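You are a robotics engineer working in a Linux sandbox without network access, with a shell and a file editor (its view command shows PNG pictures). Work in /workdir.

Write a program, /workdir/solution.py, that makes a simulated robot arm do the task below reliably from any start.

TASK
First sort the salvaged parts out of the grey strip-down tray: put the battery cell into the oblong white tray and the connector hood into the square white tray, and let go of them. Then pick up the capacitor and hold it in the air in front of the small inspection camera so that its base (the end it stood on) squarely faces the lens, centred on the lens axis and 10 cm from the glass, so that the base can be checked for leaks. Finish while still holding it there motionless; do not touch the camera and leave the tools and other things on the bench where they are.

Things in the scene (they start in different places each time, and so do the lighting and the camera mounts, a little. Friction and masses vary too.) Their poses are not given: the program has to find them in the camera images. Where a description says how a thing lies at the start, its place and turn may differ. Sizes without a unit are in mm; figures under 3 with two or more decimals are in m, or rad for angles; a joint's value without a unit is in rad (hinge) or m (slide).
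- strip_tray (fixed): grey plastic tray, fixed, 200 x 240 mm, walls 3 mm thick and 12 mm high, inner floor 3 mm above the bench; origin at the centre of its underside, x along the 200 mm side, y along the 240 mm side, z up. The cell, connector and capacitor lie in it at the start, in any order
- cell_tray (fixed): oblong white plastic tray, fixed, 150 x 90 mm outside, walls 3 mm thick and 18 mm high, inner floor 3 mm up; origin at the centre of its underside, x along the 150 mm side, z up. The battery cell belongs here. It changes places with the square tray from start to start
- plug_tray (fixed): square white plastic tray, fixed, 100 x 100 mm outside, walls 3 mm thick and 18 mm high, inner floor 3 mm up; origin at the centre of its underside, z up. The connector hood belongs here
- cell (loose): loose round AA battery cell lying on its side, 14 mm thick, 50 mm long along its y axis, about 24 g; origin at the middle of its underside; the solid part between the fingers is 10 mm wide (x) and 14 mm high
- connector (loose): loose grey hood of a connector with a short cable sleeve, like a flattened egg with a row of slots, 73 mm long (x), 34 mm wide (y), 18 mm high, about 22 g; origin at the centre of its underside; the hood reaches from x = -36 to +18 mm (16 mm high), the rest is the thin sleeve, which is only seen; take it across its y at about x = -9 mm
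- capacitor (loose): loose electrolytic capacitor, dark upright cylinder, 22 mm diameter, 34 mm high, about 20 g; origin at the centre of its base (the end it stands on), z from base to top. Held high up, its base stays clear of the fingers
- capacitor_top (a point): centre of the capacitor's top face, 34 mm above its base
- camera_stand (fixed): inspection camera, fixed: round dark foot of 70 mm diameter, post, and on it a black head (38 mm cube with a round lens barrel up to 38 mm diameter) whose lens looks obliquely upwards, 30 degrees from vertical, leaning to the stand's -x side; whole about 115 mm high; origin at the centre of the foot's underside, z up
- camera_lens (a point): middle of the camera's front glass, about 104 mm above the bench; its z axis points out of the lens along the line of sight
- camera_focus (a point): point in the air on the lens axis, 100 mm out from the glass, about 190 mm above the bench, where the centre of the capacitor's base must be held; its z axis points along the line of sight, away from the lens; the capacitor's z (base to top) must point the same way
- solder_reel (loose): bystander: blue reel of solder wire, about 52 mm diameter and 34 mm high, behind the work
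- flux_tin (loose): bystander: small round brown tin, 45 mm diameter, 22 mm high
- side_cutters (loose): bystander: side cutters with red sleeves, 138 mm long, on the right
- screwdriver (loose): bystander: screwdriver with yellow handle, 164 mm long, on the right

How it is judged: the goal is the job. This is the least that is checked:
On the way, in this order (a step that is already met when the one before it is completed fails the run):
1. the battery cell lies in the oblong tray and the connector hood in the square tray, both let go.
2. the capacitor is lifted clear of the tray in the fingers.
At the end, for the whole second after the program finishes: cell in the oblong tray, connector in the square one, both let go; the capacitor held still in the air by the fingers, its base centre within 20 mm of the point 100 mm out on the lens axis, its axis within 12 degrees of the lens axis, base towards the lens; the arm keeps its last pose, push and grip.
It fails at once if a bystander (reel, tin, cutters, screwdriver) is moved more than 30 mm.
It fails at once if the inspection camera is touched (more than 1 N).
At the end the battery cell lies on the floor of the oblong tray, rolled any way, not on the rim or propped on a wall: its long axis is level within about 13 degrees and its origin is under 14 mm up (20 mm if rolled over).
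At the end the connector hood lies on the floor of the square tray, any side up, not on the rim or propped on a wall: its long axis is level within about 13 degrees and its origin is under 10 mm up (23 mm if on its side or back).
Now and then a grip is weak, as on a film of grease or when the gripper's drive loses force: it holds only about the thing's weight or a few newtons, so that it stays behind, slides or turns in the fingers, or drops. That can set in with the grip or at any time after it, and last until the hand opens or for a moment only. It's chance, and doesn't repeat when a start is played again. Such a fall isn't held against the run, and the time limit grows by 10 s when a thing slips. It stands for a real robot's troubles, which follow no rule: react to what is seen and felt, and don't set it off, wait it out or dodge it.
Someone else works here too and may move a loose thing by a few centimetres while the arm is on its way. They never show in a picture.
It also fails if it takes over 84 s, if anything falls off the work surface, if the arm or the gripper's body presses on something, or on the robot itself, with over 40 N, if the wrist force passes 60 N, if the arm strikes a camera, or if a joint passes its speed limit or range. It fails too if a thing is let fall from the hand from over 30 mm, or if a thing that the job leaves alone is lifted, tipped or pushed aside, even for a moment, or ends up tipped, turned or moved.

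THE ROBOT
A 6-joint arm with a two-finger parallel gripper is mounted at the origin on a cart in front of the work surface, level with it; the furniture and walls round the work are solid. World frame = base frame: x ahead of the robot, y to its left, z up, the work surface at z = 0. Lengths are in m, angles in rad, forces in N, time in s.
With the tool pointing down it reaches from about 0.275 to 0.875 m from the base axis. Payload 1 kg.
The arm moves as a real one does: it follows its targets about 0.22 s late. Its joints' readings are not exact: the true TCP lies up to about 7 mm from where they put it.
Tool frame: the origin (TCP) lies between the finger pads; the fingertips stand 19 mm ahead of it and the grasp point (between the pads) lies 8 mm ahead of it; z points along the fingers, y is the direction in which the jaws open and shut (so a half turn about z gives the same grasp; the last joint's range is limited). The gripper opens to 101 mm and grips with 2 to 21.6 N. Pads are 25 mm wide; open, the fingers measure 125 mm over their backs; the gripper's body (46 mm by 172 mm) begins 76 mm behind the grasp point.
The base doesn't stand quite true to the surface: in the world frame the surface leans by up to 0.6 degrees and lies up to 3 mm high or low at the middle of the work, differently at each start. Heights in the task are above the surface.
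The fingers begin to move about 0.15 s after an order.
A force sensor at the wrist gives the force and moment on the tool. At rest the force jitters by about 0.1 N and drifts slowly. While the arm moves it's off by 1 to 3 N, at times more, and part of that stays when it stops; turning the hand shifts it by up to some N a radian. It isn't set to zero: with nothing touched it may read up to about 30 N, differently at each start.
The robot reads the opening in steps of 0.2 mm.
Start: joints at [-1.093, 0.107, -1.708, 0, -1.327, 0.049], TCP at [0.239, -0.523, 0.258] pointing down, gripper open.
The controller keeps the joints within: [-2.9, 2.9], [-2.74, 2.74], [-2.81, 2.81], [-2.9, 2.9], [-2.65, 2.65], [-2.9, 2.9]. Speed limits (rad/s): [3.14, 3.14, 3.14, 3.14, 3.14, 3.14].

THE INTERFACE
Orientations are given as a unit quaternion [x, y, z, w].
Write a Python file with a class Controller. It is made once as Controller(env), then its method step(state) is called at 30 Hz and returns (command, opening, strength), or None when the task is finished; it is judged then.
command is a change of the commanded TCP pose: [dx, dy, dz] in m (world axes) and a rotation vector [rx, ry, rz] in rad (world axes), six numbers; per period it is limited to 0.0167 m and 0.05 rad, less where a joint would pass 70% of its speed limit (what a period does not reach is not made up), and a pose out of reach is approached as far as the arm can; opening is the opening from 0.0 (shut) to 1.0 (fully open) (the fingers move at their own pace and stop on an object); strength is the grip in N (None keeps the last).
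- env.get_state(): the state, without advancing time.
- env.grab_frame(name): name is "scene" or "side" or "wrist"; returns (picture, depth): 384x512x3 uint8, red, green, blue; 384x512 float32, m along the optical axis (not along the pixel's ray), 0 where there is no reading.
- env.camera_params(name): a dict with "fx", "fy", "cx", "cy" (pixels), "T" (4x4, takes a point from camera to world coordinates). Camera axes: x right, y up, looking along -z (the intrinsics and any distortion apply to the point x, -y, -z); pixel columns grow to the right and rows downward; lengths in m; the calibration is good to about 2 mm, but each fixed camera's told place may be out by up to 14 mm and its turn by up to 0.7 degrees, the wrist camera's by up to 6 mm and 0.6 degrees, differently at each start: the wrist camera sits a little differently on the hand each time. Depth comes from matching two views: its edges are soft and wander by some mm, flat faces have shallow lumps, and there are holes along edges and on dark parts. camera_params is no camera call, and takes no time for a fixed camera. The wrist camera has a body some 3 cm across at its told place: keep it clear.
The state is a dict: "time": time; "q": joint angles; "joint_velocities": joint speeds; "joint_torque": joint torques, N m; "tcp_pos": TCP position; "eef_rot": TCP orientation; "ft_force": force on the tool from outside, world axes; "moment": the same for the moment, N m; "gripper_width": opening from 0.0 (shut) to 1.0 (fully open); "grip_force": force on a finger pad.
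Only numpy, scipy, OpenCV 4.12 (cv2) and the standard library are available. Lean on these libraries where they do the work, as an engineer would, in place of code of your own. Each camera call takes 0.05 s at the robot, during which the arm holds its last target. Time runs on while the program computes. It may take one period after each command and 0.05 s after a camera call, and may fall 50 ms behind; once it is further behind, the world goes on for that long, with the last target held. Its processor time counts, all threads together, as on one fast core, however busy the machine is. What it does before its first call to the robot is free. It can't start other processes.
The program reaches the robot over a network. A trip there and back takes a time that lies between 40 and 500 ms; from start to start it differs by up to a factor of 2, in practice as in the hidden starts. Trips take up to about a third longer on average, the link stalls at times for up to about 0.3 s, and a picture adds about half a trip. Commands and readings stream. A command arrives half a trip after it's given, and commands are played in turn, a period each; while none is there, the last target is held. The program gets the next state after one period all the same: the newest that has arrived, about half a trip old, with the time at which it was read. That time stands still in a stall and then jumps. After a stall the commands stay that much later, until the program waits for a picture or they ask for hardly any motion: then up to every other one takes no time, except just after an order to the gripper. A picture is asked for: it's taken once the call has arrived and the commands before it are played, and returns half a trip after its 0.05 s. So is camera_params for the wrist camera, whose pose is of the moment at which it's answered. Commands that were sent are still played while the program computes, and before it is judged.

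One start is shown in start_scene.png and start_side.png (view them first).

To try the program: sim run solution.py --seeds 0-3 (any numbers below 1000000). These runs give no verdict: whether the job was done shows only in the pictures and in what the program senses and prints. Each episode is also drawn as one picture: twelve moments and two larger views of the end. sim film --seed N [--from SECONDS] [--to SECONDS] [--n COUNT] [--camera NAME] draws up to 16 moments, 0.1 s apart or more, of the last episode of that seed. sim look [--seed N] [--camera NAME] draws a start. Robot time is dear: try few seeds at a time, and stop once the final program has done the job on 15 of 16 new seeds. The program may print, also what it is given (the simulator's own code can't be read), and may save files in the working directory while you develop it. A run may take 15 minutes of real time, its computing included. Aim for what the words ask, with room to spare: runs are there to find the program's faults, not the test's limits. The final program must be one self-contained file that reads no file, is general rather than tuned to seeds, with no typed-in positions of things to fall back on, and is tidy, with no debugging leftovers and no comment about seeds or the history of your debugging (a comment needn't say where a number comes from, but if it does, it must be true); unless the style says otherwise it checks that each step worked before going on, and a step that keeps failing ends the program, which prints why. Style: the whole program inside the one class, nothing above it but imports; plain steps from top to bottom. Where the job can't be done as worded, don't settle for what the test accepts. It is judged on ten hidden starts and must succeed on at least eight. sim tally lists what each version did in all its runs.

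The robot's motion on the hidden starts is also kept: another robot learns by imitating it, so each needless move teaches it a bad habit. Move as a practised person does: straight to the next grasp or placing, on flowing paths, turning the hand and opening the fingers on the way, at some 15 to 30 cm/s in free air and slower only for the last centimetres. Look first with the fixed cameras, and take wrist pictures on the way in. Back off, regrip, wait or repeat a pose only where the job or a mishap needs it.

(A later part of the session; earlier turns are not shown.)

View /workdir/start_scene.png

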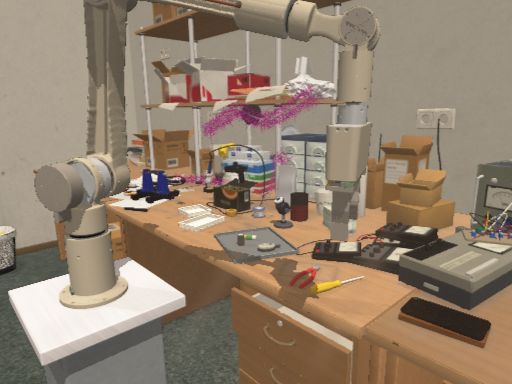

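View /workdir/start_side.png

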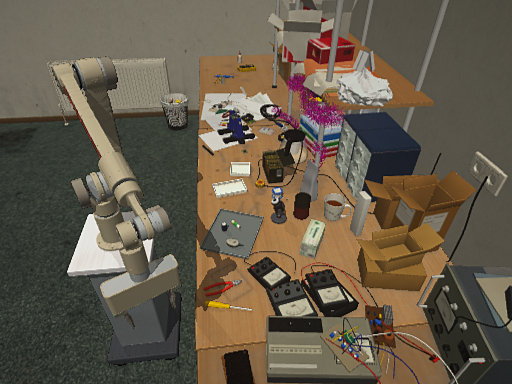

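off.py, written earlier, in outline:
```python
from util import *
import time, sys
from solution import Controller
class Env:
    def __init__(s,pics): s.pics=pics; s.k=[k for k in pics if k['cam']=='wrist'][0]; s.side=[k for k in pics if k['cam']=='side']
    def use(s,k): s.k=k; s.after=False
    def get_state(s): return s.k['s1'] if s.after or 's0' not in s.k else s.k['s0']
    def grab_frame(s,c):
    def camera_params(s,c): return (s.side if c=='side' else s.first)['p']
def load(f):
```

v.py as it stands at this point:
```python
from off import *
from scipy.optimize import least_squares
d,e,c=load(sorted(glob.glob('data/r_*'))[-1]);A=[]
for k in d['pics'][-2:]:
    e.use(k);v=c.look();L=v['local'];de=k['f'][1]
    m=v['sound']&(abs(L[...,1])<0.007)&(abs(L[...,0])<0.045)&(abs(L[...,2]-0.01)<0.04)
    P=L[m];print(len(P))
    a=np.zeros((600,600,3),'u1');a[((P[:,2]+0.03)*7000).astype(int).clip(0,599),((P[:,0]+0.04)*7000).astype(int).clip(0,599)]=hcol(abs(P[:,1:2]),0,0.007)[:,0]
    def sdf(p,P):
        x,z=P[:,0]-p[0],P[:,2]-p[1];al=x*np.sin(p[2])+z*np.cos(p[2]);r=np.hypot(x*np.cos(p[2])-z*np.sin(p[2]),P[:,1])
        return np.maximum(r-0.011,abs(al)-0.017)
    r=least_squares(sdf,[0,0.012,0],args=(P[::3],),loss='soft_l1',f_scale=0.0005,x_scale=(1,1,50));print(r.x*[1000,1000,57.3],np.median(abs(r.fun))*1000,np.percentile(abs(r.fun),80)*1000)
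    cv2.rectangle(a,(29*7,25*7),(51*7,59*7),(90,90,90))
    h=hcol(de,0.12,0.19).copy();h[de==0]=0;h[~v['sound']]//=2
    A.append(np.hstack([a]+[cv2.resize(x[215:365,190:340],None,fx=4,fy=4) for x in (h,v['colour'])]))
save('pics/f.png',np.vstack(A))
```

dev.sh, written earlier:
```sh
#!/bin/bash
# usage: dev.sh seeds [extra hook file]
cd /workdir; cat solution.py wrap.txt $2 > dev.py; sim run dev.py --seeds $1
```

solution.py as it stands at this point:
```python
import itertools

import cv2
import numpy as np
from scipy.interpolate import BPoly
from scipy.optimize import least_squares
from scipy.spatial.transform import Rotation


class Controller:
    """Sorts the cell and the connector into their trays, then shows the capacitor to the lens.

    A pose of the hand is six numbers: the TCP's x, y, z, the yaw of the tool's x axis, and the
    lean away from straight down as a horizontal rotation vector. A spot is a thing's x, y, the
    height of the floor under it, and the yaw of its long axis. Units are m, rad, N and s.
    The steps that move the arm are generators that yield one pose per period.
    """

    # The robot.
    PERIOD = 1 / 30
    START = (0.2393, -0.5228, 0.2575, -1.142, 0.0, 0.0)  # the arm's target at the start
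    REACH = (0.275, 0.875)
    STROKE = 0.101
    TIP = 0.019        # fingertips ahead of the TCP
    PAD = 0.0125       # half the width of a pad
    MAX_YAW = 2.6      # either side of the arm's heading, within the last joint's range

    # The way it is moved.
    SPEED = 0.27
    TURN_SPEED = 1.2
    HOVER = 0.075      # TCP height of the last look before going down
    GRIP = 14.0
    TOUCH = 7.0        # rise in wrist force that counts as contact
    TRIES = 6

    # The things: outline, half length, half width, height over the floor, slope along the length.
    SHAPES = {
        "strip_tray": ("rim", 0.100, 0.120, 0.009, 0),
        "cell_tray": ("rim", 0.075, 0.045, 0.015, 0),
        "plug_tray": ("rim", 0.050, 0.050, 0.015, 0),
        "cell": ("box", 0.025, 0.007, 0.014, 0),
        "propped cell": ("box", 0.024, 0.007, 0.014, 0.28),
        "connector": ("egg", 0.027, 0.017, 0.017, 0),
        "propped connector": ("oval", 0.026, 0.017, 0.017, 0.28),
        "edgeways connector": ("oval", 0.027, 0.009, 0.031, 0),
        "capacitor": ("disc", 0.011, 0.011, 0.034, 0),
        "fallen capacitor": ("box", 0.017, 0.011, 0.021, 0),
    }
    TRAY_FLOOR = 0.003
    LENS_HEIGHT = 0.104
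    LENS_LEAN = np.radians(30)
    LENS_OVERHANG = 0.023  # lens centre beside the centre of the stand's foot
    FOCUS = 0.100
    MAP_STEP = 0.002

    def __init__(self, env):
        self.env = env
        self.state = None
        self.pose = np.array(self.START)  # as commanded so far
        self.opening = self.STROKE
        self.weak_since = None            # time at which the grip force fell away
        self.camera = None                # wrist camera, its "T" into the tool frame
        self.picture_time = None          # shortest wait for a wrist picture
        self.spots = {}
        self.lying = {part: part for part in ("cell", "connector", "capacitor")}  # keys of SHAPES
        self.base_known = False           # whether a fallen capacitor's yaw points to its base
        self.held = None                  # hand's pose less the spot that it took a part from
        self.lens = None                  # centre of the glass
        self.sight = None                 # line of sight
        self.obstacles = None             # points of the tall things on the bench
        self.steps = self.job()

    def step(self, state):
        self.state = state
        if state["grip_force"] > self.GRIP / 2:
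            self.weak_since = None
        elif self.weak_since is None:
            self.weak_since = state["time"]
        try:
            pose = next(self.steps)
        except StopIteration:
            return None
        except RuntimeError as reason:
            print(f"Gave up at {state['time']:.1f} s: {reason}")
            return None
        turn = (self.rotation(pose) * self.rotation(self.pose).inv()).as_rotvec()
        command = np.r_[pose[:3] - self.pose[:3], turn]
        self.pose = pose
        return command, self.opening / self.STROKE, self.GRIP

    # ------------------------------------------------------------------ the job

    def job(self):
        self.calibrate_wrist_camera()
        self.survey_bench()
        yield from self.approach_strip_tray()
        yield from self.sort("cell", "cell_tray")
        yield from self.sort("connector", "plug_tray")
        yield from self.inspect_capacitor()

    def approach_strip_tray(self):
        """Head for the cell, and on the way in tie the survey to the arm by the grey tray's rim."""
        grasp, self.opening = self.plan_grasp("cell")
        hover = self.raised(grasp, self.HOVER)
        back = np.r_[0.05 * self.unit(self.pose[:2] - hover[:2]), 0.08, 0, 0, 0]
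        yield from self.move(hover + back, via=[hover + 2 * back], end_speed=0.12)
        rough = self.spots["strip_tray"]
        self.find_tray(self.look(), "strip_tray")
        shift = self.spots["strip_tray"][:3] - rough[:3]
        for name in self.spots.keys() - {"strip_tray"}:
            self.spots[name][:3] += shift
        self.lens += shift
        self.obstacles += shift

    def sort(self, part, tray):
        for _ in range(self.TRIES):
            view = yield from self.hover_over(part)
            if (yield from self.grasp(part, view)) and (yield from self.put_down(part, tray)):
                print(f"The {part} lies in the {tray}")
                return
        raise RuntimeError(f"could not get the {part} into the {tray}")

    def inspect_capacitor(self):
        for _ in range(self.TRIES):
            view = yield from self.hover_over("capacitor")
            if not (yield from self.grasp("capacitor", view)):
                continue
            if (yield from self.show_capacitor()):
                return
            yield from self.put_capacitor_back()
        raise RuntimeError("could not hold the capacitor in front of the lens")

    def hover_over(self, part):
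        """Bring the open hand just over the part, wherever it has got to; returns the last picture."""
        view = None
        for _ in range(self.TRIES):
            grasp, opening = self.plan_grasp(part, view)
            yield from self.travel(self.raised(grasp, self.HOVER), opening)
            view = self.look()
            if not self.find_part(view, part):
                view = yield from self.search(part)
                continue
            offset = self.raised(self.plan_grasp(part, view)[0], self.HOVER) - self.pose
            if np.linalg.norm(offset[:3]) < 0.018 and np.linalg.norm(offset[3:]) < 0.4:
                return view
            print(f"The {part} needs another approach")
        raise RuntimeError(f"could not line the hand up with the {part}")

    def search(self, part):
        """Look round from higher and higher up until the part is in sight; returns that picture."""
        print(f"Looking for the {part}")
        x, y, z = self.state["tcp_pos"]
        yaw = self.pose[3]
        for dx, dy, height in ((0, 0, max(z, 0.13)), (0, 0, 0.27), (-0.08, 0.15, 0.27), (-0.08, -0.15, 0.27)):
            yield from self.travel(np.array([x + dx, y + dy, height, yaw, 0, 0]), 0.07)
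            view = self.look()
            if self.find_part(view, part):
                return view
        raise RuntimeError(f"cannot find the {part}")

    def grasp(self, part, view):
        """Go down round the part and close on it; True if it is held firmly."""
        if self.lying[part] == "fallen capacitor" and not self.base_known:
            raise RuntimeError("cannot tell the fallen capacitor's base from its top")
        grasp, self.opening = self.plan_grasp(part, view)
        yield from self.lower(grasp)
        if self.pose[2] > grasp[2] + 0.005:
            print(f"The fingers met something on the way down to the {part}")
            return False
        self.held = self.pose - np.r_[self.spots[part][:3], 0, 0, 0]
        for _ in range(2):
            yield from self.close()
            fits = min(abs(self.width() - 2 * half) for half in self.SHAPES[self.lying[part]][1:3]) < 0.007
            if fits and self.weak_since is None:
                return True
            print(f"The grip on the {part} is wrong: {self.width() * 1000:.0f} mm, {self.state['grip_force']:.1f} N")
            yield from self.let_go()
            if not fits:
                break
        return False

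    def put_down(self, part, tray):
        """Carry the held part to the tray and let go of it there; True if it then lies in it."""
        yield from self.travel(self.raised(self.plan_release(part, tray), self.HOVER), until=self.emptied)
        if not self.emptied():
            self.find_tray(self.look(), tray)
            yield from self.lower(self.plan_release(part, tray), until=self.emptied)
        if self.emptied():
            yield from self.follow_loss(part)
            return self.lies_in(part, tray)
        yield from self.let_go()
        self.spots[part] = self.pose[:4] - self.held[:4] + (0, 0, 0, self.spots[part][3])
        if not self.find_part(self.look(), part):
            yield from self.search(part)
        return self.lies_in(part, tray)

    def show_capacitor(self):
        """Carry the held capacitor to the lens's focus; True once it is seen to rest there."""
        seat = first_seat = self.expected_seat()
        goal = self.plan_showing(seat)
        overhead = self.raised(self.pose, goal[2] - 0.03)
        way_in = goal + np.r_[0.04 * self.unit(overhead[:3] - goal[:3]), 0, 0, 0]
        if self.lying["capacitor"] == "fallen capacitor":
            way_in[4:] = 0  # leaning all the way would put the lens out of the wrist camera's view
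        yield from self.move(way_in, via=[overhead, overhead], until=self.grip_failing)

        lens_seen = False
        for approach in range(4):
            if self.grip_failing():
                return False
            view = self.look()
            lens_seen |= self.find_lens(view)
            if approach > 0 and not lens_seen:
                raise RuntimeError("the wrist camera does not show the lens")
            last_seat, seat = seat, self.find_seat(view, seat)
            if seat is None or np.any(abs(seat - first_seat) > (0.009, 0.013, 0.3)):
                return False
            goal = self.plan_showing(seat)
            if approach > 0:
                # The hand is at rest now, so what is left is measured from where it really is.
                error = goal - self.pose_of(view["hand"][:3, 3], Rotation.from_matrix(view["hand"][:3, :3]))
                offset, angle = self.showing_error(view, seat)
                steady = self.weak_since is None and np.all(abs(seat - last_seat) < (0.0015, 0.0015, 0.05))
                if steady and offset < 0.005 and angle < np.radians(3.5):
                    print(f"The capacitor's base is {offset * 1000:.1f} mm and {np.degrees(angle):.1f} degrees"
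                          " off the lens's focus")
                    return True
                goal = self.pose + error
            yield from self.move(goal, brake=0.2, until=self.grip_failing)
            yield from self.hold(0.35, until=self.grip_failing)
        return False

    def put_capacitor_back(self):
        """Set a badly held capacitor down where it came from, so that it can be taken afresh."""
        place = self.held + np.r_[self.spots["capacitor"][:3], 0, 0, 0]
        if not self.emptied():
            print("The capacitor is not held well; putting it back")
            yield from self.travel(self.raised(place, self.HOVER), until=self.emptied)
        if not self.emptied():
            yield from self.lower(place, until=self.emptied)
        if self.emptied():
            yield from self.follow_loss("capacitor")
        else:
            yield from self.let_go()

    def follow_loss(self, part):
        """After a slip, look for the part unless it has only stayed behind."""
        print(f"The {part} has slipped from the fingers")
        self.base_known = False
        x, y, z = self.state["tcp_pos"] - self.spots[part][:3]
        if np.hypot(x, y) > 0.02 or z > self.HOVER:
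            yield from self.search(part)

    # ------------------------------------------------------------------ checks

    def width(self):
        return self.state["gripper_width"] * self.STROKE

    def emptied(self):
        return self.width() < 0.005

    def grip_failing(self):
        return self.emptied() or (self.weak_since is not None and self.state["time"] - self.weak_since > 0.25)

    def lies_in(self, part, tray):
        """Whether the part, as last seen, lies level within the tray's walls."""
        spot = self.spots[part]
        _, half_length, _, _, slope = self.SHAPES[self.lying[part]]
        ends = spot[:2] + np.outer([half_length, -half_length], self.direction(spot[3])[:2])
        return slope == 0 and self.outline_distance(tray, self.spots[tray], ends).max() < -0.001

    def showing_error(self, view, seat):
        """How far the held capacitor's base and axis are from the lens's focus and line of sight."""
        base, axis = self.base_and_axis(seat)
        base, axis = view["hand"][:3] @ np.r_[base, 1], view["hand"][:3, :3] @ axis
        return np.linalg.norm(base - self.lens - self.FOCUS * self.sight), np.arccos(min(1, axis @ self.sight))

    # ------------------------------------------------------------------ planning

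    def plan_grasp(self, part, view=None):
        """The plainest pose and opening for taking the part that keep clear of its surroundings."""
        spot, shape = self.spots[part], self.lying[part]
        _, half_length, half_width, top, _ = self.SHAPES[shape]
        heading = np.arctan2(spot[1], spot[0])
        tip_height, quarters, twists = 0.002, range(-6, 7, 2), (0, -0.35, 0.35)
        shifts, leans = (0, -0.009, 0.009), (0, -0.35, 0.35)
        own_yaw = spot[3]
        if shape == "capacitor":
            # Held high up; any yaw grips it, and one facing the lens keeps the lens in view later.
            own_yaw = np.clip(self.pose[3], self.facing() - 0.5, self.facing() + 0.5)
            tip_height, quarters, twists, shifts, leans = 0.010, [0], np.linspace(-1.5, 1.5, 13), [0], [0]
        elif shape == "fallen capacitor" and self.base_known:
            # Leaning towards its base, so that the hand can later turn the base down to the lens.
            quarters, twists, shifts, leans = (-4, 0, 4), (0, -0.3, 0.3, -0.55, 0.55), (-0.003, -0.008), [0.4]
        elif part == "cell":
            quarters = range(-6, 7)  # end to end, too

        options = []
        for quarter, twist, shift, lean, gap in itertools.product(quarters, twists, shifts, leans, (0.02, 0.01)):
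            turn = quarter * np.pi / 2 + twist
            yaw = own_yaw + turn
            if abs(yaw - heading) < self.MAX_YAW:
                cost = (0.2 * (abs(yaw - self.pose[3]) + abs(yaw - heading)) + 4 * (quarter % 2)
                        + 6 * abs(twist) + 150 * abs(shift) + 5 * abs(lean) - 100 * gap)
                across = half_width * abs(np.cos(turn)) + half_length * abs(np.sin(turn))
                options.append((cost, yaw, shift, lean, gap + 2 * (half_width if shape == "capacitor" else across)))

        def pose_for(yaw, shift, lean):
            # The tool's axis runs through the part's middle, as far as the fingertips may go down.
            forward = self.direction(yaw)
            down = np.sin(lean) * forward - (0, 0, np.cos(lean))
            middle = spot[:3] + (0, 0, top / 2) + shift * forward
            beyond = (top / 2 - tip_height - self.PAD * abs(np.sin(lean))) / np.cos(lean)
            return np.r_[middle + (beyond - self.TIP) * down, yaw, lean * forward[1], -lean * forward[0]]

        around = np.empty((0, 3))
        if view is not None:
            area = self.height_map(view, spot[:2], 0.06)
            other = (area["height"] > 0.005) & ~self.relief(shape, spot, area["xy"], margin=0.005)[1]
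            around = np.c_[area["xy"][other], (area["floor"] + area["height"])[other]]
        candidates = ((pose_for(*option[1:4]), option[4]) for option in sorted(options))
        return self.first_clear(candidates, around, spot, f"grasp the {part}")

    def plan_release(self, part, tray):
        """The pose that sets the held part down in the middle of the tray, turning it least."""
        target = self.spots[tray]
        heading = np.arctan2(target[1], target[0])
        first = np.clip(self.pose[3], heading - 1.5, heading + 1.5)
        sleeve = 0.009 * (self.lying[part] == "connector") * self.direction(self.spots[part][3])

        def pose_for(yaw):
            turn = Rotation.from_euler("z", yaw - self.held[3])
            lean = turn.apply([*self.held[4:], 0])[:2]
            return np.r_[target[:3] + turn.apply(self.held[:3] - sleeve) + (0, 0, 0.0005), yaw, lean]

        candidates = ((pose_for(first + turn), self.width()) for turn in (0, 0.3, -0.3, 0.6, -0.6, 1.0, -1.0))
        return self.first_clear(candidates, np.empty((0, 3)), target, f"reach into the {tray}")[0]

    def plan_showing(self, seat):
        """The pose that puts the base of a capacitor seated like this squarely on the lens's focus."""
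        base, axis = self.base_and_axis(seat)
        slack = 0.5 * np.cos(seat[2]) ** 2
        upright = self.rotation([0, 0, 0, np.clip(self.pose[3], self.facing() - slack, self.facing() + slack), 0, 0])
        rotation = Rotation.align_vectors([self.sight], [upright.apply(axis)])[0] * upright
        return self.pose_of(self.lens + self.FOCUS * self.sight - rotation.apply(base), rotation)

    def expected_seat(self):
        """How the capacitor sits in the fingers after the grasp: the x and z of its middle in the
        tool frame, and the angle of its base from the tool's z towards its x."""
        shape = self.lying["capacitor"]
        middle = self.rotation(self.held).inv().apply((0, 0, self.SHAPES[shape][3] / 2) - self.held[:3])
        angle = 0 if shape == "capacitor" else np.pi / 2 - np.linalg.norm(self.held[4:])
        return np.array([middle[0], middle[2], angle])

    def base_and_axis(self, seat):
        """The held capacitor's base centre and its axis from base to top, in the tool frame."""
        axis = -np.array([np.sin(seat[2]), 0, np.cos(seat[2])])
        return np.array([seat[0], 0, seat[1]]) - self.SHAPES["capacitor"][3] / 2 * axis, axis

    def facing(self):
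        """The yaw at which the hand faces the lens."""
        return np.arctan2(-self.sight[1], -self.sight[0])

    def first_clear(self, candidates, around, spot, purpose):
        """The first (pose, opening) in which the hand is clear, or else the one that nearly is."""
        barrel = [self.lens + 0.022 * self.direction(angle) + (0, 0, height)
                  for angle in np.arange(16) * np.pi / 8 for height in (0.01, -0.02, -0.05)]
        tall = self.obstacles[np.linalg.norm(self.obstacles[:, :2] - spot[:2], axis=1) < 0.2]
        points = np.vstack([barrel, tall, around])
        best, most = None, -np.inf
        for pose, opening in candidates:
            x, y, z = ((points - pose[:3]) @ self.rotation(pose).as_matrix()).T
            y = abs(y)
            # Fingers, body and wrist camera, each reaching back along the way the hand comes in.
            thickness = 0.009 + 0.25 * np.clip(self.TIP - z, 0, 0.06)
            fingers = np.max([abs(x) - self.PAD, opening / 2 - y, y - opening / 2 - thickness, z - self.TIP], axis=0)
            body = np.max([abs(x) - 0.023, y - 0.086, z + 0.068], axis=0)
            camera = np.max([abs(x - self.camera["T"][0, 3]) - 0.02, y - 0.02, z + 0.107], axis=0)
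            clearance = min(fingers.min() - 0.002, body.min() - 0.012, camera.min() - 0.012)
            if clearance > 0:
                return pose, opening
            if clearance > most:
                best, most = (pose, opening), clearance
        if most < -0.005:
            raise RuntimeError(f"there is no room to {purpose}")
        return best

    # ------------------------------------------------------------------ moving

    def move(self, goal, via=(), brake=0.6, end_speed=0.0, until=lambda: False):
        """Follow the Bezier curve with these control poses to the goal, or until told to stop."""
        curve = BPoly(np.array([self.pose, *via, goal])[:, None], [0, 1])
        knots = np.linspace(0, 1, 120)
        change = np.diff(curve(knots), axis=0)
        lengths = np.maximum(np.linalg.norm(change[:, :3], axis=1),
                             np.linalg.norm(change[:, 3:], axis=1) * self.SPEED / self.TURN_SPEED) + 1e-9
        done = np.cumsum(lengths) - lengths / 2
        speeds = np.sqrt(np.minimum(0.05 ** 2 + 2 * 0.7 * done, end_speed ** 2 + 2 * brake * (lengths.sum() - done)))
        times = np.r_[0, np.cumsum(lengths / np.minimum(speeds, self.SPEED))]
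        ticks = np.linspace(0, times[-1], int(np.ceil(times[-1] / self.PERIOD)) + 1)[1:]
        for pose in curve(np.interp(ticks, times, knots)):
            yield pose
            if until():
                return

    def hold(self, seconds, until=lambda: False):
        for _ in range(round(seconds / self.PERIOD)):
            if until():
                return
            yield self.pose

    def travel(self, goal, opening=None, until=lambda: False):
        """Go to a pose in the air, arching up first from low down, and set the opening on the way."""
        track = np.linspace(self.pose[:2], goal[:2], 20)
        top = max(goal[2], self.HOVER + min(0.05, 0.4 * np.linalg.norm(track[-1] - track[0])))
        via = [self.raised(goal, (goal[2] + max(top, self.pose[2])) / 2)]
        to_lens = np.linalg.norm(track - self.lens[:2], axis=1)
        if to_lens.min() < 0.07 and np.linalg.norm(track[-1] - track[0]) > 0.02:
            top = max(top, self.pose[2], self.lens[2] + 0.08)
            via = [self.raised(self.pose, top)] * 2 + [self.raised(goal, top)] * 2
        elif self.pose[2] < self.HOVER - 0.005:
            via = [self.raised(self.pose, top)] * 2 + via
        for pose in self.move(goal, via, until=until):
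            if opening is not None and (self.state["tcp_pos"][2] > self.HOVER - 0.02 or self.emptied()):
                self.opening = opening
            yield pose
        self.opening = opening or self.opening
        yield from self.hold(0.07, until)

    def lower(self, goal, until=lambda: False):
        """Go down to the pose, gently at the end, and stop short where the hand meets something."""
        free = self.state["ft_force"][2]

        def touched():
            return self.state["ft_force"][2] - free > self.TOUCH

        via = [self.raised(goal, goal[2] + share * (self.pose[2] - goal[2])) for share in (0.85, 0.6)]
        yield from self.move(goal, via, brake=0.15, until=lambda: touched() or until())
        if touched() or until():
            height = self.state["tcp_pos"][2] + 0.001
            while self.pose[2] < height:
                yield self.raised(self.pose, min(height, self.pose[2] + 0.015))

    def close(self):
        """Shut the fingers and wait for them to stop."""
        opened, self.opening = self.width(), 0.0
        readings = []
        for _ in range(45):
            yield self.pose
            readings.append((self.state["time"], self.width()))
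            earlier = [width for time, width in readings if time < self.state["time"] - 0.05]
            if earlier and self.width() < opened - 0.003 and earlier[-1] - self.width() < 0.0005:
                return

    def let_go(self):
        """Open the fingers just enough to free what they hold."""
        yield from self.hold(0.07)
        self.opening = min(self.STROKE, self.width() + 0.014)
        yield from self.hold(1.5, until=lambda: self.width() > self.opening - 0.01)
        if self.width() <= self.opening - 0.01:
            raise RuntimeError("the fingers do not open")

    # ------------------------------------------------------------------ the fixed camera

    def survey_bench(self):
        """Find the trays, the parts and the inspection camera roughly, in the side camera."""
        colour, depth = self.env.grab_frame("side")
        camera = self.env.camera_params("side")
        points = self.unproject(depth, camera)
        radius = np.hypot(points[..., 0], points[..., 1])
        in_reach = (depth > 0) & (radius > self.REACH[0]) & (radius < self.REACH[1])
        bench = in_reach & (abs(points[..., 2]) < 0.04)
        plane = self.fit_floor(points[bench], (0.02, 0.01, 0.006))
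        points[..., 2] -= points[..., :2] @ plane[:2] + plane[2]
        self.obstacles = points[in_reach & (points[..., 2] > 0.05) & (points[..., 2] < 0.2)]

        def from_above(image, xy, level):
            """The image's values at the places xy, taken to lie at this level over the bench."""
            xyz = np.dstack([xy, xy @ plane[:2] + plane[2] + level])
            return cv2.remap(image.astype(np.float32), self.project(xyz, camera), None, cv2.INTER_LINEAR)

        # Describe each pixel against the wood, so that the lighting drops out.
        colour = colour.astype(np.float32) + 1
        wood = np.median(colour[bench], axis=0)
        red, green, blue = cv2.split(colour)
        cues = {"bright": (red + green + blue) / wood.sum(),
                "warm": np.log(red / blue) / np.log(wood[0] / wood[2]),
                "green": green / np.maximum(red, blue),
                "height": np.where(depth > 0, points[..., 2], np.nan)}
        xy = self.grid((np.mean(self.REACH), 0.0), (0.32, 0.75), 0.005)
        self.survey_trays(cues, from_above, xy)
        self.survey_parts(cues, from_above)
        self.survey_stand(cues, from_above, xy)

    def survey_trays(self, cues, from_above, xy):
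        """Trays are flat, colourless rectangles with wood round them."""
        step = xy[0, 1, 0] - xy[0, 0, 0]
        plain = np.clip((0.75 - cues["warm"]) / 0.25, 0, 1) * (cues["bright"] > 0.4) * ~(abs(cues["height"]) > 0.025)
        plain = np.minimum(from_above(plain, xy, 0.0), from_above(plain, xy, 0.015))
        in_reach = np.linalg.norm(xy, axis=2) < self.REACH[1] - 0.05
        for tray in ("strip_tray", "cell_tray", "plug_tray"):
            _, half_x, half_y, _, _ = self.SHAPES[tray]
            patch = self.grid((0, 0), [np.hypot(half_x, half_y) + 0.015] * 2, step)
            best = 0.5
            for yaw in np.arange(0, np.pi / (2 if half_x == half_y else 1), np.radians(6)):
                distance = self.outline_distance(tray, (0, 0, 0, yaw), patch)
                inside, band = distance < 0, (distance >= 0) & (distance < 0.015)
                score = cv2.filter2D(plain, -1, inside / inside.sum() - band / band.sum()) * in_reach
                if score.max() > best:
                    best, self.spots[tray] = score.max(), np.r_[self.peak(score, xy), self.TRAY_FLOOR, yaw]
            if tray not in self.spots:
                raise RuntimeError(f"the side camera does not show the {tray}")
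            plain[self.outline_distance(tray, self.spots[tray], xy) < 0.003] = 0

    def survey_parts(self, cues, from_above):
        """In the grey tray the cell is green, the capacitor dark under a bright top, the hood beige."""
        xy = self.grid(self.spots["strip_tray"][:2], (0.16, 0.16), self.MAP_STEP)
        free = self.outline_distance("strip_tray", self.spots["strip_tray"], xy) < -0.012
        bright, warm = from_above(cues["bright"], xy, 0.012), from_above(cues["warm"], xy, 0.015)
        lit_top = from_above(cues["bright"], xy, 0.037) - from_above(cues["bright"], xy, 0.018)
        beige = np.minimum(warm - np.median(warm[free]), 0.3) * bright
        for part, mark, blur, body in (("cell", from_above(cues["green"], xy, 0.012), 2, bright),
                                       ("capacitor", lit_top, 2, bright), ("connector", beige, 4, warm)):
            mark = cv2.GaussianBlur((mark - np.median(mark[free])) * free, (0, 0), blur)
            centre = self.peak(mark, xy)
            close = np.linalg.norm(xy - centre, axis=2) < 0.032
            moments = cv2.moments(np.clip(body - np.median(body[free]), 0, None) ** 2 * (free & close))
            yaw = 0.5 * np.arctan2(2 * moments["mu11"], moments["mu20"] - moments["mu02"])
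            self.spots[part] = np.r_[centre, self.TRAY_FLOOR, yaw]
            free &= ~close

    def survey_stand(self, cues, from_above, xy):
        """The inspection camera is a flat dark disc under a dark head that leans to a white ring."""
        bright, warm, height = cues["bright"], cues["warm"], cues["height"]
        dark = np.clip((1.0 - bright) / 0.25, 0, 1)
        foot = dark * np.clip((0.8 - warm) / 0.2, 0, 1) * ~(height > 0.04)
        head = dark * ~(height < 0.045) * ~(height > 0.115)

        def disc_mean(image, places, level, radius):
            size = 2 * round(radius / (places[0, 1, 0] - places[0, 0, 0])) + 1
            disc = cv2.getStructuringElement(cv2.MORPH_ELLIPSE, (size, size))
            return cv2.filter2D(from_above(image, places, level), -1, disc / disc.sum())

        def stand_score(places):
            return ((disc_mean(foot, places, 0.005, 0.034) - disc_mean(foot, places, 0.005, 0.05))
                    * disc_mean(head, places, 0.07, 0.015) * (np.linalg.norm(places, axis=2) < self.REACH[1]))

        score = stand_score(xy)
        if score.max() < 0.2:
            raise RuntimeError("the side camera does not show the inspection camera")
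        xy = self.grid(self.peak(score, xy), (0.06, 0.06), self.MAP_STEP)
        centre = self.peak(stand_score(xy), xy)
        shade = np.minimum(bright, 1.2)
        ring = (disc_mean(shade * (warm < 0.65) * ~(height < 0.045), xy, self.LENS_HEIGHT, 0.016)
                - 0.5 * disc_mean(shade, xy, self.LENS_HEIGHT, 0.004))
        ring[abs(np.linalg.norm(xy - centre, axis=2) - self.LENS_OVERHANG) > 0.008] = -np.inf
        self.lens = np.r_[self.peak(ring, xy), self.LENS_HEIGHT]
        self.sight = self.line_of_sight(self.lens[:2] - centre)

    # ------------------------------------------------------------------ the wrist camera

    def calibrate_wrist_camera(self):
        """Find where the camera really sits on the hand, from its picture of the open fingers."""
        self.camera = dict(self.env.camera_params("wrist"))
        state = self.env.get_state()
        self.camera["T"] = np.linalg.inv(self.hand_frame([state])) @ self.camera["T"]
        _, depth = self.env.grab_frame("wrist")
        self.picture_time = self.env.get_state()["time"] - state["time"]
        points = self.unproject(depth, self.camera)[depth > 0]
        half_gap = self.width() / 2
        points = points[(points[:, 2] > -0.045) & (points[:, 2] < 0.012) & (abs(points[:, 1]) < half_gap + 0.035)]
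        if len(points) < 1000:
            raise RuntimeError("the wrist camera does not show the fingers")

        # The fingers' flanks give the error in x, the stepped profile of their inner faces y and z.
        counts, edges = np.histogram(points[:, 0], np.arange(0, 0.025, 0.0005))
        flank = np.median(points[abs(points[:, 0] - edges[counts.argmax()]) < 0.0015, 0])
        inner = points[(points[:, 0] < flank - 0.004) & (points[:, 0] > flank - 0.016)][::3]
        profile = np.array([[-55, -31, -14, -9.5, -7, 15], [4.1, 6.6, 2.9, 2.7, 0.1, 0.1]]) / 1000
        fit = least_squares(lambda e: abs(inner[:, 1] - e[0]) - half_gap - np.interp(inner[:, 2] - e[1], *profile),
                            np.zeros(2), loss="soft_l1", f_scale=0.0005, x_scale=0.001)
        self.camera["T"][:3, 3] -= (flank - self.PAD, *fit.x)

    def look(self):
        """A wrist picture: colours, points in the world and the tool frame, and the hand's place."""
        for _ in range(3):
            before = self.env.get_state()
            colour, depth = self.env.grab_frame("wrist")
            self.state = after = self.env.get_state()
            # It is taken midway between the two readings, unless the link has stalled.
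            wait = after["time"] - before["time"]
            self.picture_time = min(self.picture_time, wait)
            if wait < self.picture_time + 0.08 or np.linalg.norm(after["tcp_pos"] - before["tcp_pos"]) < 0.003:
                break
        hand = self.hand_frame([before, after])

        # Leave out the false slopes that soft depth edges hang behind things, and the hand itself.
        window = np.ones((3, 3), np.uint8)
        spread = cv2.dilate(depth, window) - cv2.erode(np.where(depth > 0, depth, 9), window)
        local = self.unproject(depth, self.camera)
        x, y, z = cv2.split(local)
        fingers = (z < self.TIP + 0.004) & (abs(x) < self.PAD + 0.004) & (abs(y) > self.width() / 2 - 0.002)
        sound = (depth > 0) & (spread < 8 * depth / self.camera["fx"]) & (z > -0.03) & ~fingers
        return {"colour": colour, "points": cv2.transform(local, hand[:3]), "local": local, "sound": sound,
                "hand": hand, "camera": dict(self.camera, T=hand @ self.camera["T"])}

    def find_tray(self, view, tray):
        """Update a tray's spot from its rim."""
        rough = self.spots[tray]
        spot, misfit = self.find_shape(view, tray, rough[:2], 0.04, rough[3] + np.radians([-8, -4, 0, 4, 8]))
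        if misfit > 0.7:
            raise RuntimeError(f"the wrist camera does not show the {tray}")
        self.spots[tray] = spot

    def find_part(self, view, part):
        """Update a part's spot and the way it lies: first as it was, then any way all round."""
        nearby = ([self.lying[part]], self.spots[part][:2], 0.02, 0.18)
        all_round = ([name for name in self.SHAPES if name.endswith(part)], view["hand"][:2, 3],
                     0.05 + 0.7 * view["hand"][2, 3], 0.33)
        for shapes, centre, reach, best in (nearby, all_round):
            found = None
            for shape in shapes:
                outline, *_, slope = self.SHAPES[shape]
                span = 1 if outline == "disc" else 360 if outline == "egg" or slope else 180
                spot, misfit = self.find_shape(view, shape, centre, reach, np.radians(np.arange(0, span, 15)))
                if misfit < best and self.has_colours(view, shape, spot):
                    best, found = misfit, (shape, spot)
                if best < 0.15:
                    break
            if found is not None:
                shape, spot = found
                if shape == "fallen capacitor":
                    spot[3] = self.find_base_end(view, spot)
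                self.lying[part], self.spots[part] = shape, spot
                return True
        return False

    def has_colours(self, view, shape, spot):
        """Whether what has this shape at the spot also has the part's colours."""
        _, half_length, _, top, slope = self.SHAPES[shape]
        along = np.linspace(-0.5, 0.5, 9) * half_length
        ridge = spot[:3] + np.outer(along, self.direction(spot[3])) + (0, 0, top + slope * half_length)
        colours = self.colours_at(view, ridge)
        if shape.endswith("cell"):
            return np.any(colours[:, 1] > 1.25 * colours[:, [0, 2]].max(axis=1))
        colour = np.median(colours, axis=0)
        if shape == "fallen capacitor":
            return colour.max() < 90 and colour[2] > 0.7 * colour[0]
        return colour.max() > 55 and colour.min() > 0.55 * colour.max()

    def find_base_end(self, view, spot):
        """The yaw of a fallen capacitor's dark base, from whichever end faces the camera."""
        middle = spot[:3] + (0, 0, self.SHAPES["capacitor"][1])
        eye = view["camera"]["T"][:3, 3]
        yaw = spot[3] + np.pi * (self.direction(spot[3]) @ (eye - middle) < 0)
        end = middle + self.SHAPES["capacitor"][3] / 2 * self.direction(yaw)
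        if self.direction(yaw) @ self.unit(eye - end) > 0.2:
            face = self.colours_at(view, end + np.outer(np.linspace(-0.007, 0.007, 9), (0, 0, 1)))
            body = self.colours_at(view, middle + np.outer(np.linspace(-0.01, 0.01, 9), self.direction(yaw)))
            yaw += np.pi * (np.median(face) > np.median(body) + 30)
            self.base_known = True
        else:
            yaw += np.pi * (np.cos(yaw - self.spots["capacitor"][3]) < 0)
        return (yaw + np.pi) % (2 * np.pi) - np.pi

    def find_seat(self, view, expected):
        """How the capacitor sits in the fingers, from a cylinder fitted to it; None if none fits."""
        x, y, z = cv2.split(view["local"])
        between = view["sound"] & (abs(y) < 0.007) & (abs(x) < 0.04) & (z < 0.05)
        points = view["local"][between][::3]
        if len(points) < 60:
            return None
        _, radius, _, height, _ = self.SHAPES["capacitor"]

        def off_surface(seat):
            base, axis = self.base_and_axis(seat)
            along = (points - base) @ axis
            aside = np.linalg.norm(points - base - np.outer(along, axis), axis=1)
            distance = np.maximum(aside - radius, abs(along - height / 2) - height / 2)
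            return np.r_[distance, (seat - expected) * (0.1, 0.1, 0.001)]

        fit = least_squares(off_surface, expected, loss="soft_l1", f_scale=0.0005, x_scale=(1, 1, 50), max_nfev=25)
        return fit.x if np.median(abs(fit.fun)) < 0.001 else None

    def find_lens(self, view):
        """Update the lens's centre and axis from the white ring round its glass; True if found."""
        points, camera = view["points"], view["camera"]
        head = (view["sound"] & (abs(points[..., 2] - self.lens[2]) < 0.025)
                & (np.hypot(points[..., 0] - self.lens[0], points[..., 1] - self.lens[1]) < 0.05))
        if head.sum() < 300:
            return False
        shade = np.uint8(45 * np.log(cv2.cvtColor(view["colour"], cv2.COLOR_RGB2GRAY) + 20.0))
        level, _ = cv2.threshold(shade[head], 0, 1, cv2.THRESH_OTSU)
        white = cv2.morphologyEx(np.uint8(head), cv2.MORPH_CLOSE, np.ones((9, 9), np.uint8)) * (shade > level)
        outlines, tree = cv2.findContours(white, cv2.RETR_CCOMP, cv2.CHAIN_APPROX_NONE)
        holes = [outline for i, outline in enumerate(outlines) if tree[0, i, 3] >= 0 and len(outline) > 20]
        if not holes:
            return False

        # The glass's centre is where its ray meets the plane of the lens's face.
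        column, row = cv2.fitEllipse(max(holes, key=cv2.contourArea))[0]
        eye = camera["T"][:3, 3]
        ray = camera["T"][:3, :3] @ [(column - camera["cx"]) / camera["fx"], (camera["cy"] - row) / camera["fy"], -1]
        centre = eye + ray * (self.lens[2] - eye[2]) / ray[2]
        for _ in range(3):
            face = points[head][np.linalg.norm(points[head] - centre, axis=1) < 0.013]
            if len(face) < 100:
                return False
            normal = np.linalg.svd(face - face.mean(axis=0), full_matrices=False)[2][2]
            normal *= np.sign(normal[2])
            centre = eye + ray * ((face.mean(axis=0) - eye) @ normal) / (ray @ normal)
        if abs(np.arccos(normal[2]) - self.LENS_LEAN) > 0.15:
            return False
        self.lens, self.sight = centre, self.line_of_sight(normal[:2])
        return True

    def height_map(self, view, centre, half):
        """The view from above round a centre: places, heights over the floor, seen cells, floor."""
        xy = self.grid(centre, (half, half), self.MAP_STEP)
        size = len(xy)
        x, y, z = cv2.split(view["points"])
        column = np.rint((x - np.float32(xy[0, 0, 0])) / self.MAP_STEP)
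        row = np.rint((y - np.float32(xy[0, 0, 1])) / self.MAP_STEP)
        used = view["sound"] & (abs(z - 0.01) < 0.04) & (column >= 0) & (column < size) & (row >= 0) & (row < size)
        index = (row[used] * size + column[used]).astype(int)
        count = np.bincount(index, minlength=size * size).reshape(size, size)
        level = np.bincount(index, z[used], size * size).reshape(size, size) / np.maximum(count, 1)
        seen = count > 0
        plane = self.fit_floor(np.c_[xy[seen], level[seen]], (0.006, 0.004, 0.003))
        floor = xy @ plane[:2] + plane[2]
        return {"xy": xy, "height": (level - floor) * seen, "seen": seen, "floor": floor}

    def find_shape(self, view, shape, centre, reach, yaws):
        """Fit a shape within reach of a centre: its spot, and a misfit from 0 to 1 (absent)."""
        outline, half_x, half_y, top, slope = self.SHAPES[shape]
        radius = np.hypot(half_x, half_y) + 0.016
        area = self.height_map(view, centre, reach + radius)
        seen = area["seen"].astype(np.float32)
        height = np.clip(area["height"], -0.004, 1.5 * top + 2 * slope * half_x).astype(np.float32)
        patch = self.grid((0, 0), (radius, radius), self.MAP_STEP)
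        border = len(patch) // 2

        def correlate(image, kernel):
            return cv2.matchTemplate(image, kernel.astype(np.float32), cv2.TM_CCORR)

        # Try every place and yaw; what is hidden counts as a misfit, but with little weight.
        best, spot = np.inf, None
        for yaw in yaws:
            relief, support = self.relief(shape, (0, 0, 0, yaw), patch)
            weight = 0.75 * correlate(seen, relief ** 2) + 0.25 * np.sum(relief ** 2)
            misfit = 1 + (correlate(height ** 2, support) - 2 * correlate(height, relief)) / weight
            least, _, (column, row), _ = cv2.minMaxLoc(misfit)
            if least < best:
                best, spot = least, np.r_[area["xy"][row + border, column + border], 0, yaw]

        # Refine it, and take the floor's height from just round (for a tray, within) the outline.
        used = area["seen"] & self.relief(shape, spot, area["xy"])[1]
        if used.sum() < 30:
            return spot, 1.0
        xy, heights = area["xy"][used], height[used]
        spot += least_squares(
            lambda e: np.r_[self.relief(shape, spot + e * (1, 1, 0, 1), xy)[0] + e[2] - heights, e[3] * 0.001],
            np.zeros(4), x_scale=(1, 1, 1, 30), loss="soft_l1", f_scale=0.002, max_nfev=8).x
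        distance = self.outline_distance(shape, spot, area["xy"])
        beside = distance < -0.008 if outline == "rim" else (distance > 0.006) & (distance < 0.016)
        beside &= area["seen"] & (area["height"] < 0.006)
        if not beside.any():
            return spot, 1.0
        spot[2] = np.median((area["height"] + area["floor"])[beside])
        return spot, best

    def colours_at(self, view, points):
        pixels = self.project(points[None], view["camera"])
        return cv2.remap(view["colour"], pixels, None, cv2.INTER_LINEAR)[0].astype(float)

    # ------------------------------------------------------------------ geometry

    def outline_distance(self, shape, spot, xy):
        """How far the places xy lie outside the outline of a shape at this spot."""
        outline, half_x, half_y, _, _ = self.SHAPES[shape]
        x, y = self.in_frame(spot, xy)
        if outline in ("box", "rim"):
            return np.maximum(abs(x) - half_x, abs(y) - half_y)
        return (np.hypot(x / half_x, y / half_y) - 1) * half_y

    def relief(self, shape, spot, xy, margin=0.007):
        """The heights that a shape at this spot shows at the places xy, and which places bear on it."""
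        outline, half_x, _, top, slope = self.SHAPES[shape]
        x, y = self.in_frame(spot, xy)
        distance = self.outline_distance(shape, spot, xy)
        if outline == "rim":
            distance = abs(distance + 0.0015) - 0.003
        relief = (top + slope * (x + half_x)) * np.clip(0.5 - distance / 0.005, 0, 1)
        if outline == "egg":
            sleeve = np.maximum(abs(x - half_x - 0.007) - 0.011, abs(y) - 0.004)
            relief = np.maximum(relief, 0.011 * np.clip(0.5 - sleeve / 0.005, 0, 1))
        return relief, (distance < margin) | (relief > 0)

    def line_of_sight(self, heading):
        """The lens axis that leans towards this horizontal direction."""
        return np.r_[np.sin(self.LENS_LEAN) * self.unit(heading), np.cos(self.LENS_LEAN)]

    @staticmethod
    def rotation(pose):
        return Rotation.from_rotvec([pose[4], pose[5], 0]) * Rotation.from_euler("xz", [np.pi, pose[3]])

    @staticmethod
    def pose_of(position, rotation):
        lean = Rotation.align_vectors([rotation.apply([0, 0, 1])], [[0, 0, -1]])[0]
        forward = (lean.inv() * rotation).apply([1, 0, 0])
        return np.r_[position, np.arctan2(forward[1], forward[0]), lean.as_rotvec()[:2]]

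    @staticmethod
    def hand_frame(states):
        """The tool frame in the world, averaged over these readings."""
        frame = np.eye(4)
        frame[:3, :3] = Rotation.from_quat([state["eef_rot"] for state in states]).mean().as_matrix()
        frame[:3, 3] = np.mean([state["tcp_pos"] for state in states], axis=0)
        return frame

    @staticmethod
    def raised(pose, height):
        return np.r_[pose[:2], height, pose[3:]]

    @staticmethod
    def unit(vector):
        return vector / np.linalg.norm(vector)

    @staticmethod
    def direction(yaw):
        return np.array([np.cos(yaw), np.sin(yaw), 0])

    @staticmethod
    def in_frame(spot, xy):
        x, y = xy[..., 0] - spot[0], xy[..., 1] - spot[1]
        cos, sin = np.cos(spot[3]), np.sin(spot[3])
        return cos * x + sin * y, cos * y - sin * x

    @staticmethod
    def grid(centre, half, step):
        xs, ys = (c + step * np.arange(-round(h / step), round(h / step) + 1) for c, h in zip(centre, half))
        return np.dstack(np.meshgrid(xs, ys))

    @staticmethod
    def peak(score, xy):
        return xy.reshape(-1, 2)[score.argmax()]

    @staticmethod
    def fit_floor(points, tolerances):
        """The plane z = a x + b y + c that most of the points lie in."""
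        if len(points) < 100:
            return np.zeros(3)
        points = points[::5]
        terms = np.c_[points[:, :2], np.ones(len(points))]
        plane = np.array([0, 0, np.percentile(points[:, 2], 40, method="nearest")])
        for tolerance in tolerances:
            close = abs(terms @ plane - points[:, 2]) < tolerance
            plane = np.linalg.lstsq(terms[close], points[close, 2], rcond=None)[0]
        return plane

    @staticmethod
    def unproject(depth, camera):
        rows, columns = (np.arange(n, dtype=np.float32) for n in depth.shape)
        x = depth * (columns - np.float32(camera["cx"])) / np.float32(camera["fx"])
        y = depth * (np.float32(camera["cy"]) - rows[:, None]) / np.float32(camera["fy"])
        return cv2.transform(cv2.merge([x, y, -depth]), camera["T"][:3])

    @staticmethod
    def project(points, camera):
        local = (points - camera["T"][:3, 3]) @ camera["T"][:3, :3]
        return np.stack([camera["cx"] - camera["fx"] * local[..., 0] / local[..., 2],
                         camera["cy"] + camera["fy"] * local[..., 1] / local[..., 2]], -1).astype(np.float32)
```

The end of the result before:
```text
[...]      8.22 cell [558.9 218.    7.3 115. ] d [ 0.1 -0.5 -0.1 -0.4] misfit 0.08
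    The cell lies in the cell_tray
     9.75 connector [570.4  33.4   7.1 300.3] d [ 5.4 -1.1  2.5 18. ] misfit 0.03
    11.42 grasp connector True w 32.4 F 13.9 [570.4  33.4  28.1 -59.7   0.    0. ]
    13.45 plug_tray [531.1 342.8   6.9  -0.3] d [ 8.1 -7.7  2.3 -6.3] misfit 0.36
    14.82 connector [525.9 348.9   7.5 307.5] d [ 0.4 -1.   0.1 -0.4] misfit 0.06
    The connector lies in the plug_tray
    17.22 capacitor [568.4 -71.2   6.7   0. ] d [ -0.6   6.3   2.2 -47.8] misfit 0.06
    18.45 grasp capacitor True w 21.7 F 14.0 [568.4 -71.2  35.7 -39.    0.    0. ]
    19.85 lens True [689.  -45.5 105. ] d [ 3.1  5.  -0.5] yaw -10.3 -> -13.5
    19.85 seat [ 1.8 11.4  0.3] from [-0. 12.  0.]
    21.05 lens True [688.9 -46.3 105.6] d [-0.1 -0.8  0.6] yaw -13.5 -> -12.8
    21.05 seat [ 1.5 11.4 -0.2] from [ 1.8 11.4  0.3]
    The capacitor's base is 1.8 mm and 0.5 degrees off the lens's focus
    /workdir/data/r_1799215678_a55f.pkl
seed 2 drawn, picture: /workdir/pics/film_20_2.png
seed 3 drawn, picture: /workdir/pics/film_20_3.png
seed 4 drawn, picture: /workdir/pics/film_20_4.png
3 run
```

```bash
cd /workdir; python3 - <<'E'
s=open('solution.py').read()
s=s.replace('''            # It is taken midway between the two readings, unless the link has stalled.
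''','''            # A stall of the link hides when the picture was taken, which matters while moving.
''')
s=s.replace('''        hand = self.hand_frame([before, after])
''','''
        # It is taken just under halfway in time between the readings, while the arm is slowing down.
        first, last = (np.linalg.norm(state["joint_velocities"]) + 1e-6 for state in (before, after))
        share = (0.46 * first + 0.46 ** 2 / 2 * (last - first)) / ((first + last) / 2)
        hand = self.hand_frame([before, after], [1 - share, share])
''')
s=s.replace("self.hand_frame([state])","self.hand_frame([state], [1])")
s=s.replace('''    def hand_frame(states):
        """The tool frame in the world, averaged over these readings."""''','''    def hand_frame(states, weights):
        """The tool frame in the world, as a weighted mean of these readings."""''')
s=s.replace('.mean().as_matrix()','.mean(weights).as_matrix()').replace('np.mean([state["tcp_pos"] for state in states], axis=0)','np.average([state["tcp_pos"] for state in states], axis=0, weights=weights)')
s=s.replace("heading - 1.5, heading + 1.5)","heading - 2.2, heading + 2.2)")
s=s.replace('''        candidates = ((pose_for(first + turn), self.width()) for turn in (0, 0.3, -0.3, 0.6, -0.6, 1.0, -1.0))
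''','''        candidates = ((pose_for(yaw), self.width()) for yaw in first + np.array([0, 0.3, -0.3, 0.6, -0.6, 1, -1])
                      if abs(yaw - heading) < self.MAX_YAW)
''')
open('solution.py','w').write(s)
E
cat > v.py <<'E'
from off import *
for f in sorted(glob.glob('data/r_*')):
    d,e,c=load(f);print(f)
    for k in d['pics'][2:]:
        e.use(k);v=c.look();c.spots={a:b.copy() for a,b in k['spots'].items()}
        if k['pose'][2]>0.17: continue
        n=min(c.spots,key=lambda n:np.linalg.norm(c.spots[n][:2]-k['pose'][:2])) if k['pose'][2]<0.1 else 'cell'
        if 'tray' in n and k['pose'][2]>.05: c.find_tray(v,n)
        elif 'tray' in n: continue
        else: c.find_part(v,n)
        print('   %.1f'%k['s1']['time'],n,c.spots[n][:3]*1000,'moved',(k['s1']['tcp_pos']-k['s0']['tcp_pos'])*1000,round(k['s1']['time']-k['s0']['time'],3))
E
python3 v.py | head -48
cat > hook_drop.txt <<'E'

    def hook(self,r):
        if not hasattr(self,'plan'):
            self.plan={k:np.random.default_rng().uniform(a,b) for k,a,b in ((10,0.7,1.6),(32,0.7,1.6),(21,0.6,1.0))}; self.t0=None; self.until=-1
        t=self.state['time']; w=int(self.width()*1000)
        if self.opening==0 and self.state['grip_force']>7:
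            self.t0=self.t0 or t
            if w in self.plan and t-self.t0>self.plan[w]:
                self.say('TEST DROP',self.state['tcp_pos']*1000); del self.plan[w]; self.until=t+0.2; self.w=(w+6)/101
        else: self.t0=None
        return (r[0],self.w,r[2]) if t<self.until else r
E
./dev.sh 6 hook_drop.txt
```

```text
data/r_1799215248_4867.pkl
   3.2 cell [563.221  67.263  -2.846] moved [ 13.986  26.017 -16.383] 0.142
   4.1 cell [562.5    65.463   0.03 ] moved [ 1.366  2.159 -9.93 ] 0.142
   6.5 cell [560.177  63.227   0.195] moved [-0.904 -3.459 -6.676] 0.142
   9.5 cell_tray [529.95  279.468  -0.767] moved [-2.201  9.622 -6.966] 0.142
   12.7 connector [494.03   14.888  -0.73 ] moved [-2.425 -9.909 -6.984] 0.142
   16.6 plug_tray [566.072 408.801   0.127] moved [ 1.851 11.415 -4.279] 0.15
   18.0 connector [573.103 400.169   0.791] moved [ 0.024  0.015 -0.262] 0.142
   20.5 capacitor [573.878 -75.626   0.501] moved [ -1.283 -10.746  -6.855] 0.142
data/r_1799215650_4e59.pkl
   2.9 cell [545. -50.   3.] moved [ 16.701  27.06  -19.595] 0.167
   3.9 cell [546.539 -60.377   1.795] moved [  2.729   2.86  -13.207] 0.175
   8.3 cell_tray [457.842 550.821   7.99 ] moved [-2.6   14.487 -4.473] 0.167
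   12.6 connector [452.734 -20.262   0.235] moved [ -2.022 -14.973  -7.521] 0.175
   16.2 plug_tray [468.78  343.965   5.045] moved [-0.087 14.898 -5.841] 0.175
   17.5 connector [463.858 347.732   5.706] moved [ 0.056  0.045 -0.338] 0.167
   19.5 capacitor [523.8    38.702   1.415] moved [  1.055 -12.957  -8.029] 0.167
data/r_1799215677_2529.pkl
   3.0 cell [516.273  24.242  -2.128] moved [ 12.493  24.45  -17.068] 0.15
   4.0 cell [515.939  20.98    0.096] moved [  0.311   2.419 -10.717] 0.142
   7.0 cell_tray [498.215 244.033   0.467] moved [-1.248  9.634 -6.632] 0.142
   10.5 connector [ 504.56  -110.392   -0.865] moved [ -0.571 -10.366  -6.16 ] 0.142
   14.6 plug_tray [570.879 423.663   3.024] moved [ 1.162 11.392 -3.543] 0.142
   15.9 connector [563.992 417.009   3.122] moved [ 0.034  0.027 -0.249] 0.142
   18.4 capacitor [439.862 -36.128  -1.845] moved [ -4.147 -10.472  -6.146] 0.142
data/r_1799215678_a55f.pkl
   3.0 cell [518.783  11.28    4.618] moved [ 13.352  27.671 -19.08 ] 0.167
   4.0 cell [517.928   9.277   6.711] moved [  2.08    2.903 -11.67 ] 0.167
   6.9 cell_tray [558.891 219.445   6.253] moved [ 1.527 11.68  -8.002] 0.167
   9.8 connector [570.264  32.727   6.306] moved [ -1.486 -11.336  -9.824] 0.167
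   13.4 plug_tray [530.975 344.225   6.306] moved [-2.537 12.122 -6.88 ] 0.167
   14.8 connector [525.898 348.915   7.465] moved [ 0.025  0.013 -0.339] 0.167
   17.2 capacitor [568.43  -72.236   6.204] moved [  0.626 -12.948  -6.674] 0.167
data/r_1799215678_cbce.pkl
   3.0 cell [521.728 -13.824   0.429] moved [ 13.142  24.419 -17.149] 0.15
   3.9 cell [521.893 -14.426   2.429] moved [  0.277   2.181 -12.222] 0.15
   7.7 cell_tray [528.937 445.647   6.488] moved [ 0.16  11.935 -4.255] 0.15
   11.1 connector [562.077  96.638   3.277] moved [  0.985 -11.464  -5.327] 0.15
   14.1 plug_tray [506.363 266.778   4.392] moved [-3.725  9.61  -8.088] 0.15
   15.5 connector [512.976 272.672   5.337] moved [-0.021  0.021 -0.331] 0.15
   17.0 capacitor [468.794  87.234   2.601] moved [ -3.913 -10.218  -8.329] 0.15
seed 6: ran (31.53 s, 0.46 s of it while the program computed)
  peaks (forces smoothed over 0.04 s; joint_speed as a share of its limit): {'wrist_N': 4.99, 'joint_speed': 0.45}
  printed:
     3.19 strip_tray [483.3  38.9   5.7  20.2] d [-16.7  -6.1   2.7   2.2] misfit 0.45
     4.15 cell [535.2  18.8   6.5 165.2] d [-2.   5.9  0.8  1.2] misfit 0.04
     5.52 grasp cell True w 10.7 F 14.0 [535.2  18.8  27.5 -14.9   0.    0. ]
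     7.05 TEST DROP [490.5 259.2 107. ]
     7.32 FORCE 0.0 z 102
    The cell has slipped from the fingers
    Looking for the cell
     8.54 cell [515.2  -1.2   0.    0. ] d [-20.  -20.   -6.5  14.8] misfit 1.00
     8.54 cell [473.7 388.3   4.  109.2] d [-61.5 369.6  -2.5 -56. ] misfit 0.14
     9.97 cell [474.7 388.8   4.3 109.5] d [1.  0.5 0.3 0.3] misfit 0.10
    11.30 grasp cell True w 14.3 F 14.0 [474.7 388.8  25.3 -70.5   0.    0. ]
    12.53 cell_tray [452.9 479.1   7.8   2.4] d [ 4.7 -4.8  2.1 -3.6] misfit 0.28
    13.89 cell [453.2 477.8   8.  109.1] d [ 0.2 -1.2 -0.4 -0.3] misfit 0.08
    The cell lies in the cell_tray
    16.08 connector [504.8 106.8   5.6   1.3] d [ 3.5 -2.1 -0.  -4.1] misfit 0.03
    17.42 grasp connector True w 32.4 F 14.0 [504.8 106.8  26.6   1.3   0.    0. ]
    18.75 TEST DROP [485.7 248.7  96.2]
    19.25 plug_tray [492.1 292.7   7.3   5.4] d [ 3.8 -1.2  1.6 -0.6] misfit 0.30
    19.28 FORCE 0.0 z 76
    The connector has slipped from the fingers
    Looking for the connector
    20.74 connector [537.2 104.4   5.2 105.5] d [ 32.4  -2.4  -0.5 -75.9] misfit 0.93
    20.74 connector [482.2 297.4   6.3   2.9] d [-22.6 190.6   0.6   1.6] misfit 0.07
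    The connector lies in the plug_tray
    22.43 capacitor [440.5  37.7   5.5   0. ] d [  1.3   0.8  -0.2 -74.4] misfit 0.06
    23.67 grasp capacitor True w 21.7 F 14.0 [440.5  37.7  34.5   1.3   0.    0. ]
    24.47 TEST DROP [445.3  38.9 131. ]
    24.73 FORCE 0.0 z 183
    The capacitor is not held well; putting it back
    The capacitor has slipped from the fingers
    Looking for the capacitor
    26.17 capacitor [424.4  25.7   7.4  -0. ] d [-16.2 -12.    1.9  -0. ] misfit 0.99
    26.17 capacitor [633.5 260.1   2.8   0. ] d [192.9 222.4  -2.7   0. ] misfit 0.45
    26.17 fallen capacitor [691.8  83.9   1.3 151.7] d [0. 0. 0. 0.] misfit 0.38
    26.99 capacitor [438.6  24.    6.7  -0. ] d [ -1.9 -13.7   1.2  -0. ] misfit 0.98
    26.99 capacitor [471.5 296.4   7.8   0. ] d [ 31.  258.8   2.3  -0. ] misfit 0.36
    26.99 fallen capacitor [475.  300.8   7.8  80.8] d [0. 0. 0. 0.] misfit 0.29
    26.99 wrong colours fallen capacitor
    28.31 capacitor [440.5  17.8   6.    0. ] d [ -0.  -19.8   0.6   0. ] misfit 0.98
    28.31 capacitor [617.  254.7   1.7  -0. ] d [176.4 217.1  -3.8  -0. ] misfit 0.32
    28.31 wrong colours capacitor
    28.31 fallen capacitor [616.5 262.4   1.8  90.3] d [0. 0. 0. 0.] misfit 0.20
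    28.31 wrong colours fallen capacitor
    30.09 capacitor [426.5  35.6   6.7  -0. ] d [-14.   -2.1   1.3  -0. ] misfit 0.98
    30.09 capacitor [ 586.6 -202.9    0.5    0. ] d [ 146.  -240.5   -5.     0. ] misfit 0.42
    30.09 fallen capacitor [ 452.8 -292.5    1.5   24.8] d [0. 0. 0. 0.] misfit 0.43
    Gave up at 29.9 s: cannot find the capacitor
    /workdir/data/r_1799215747_56ab.pkl
seed 6 drawn, picture: /workdir/pics/film_21_6.png
1 run
```

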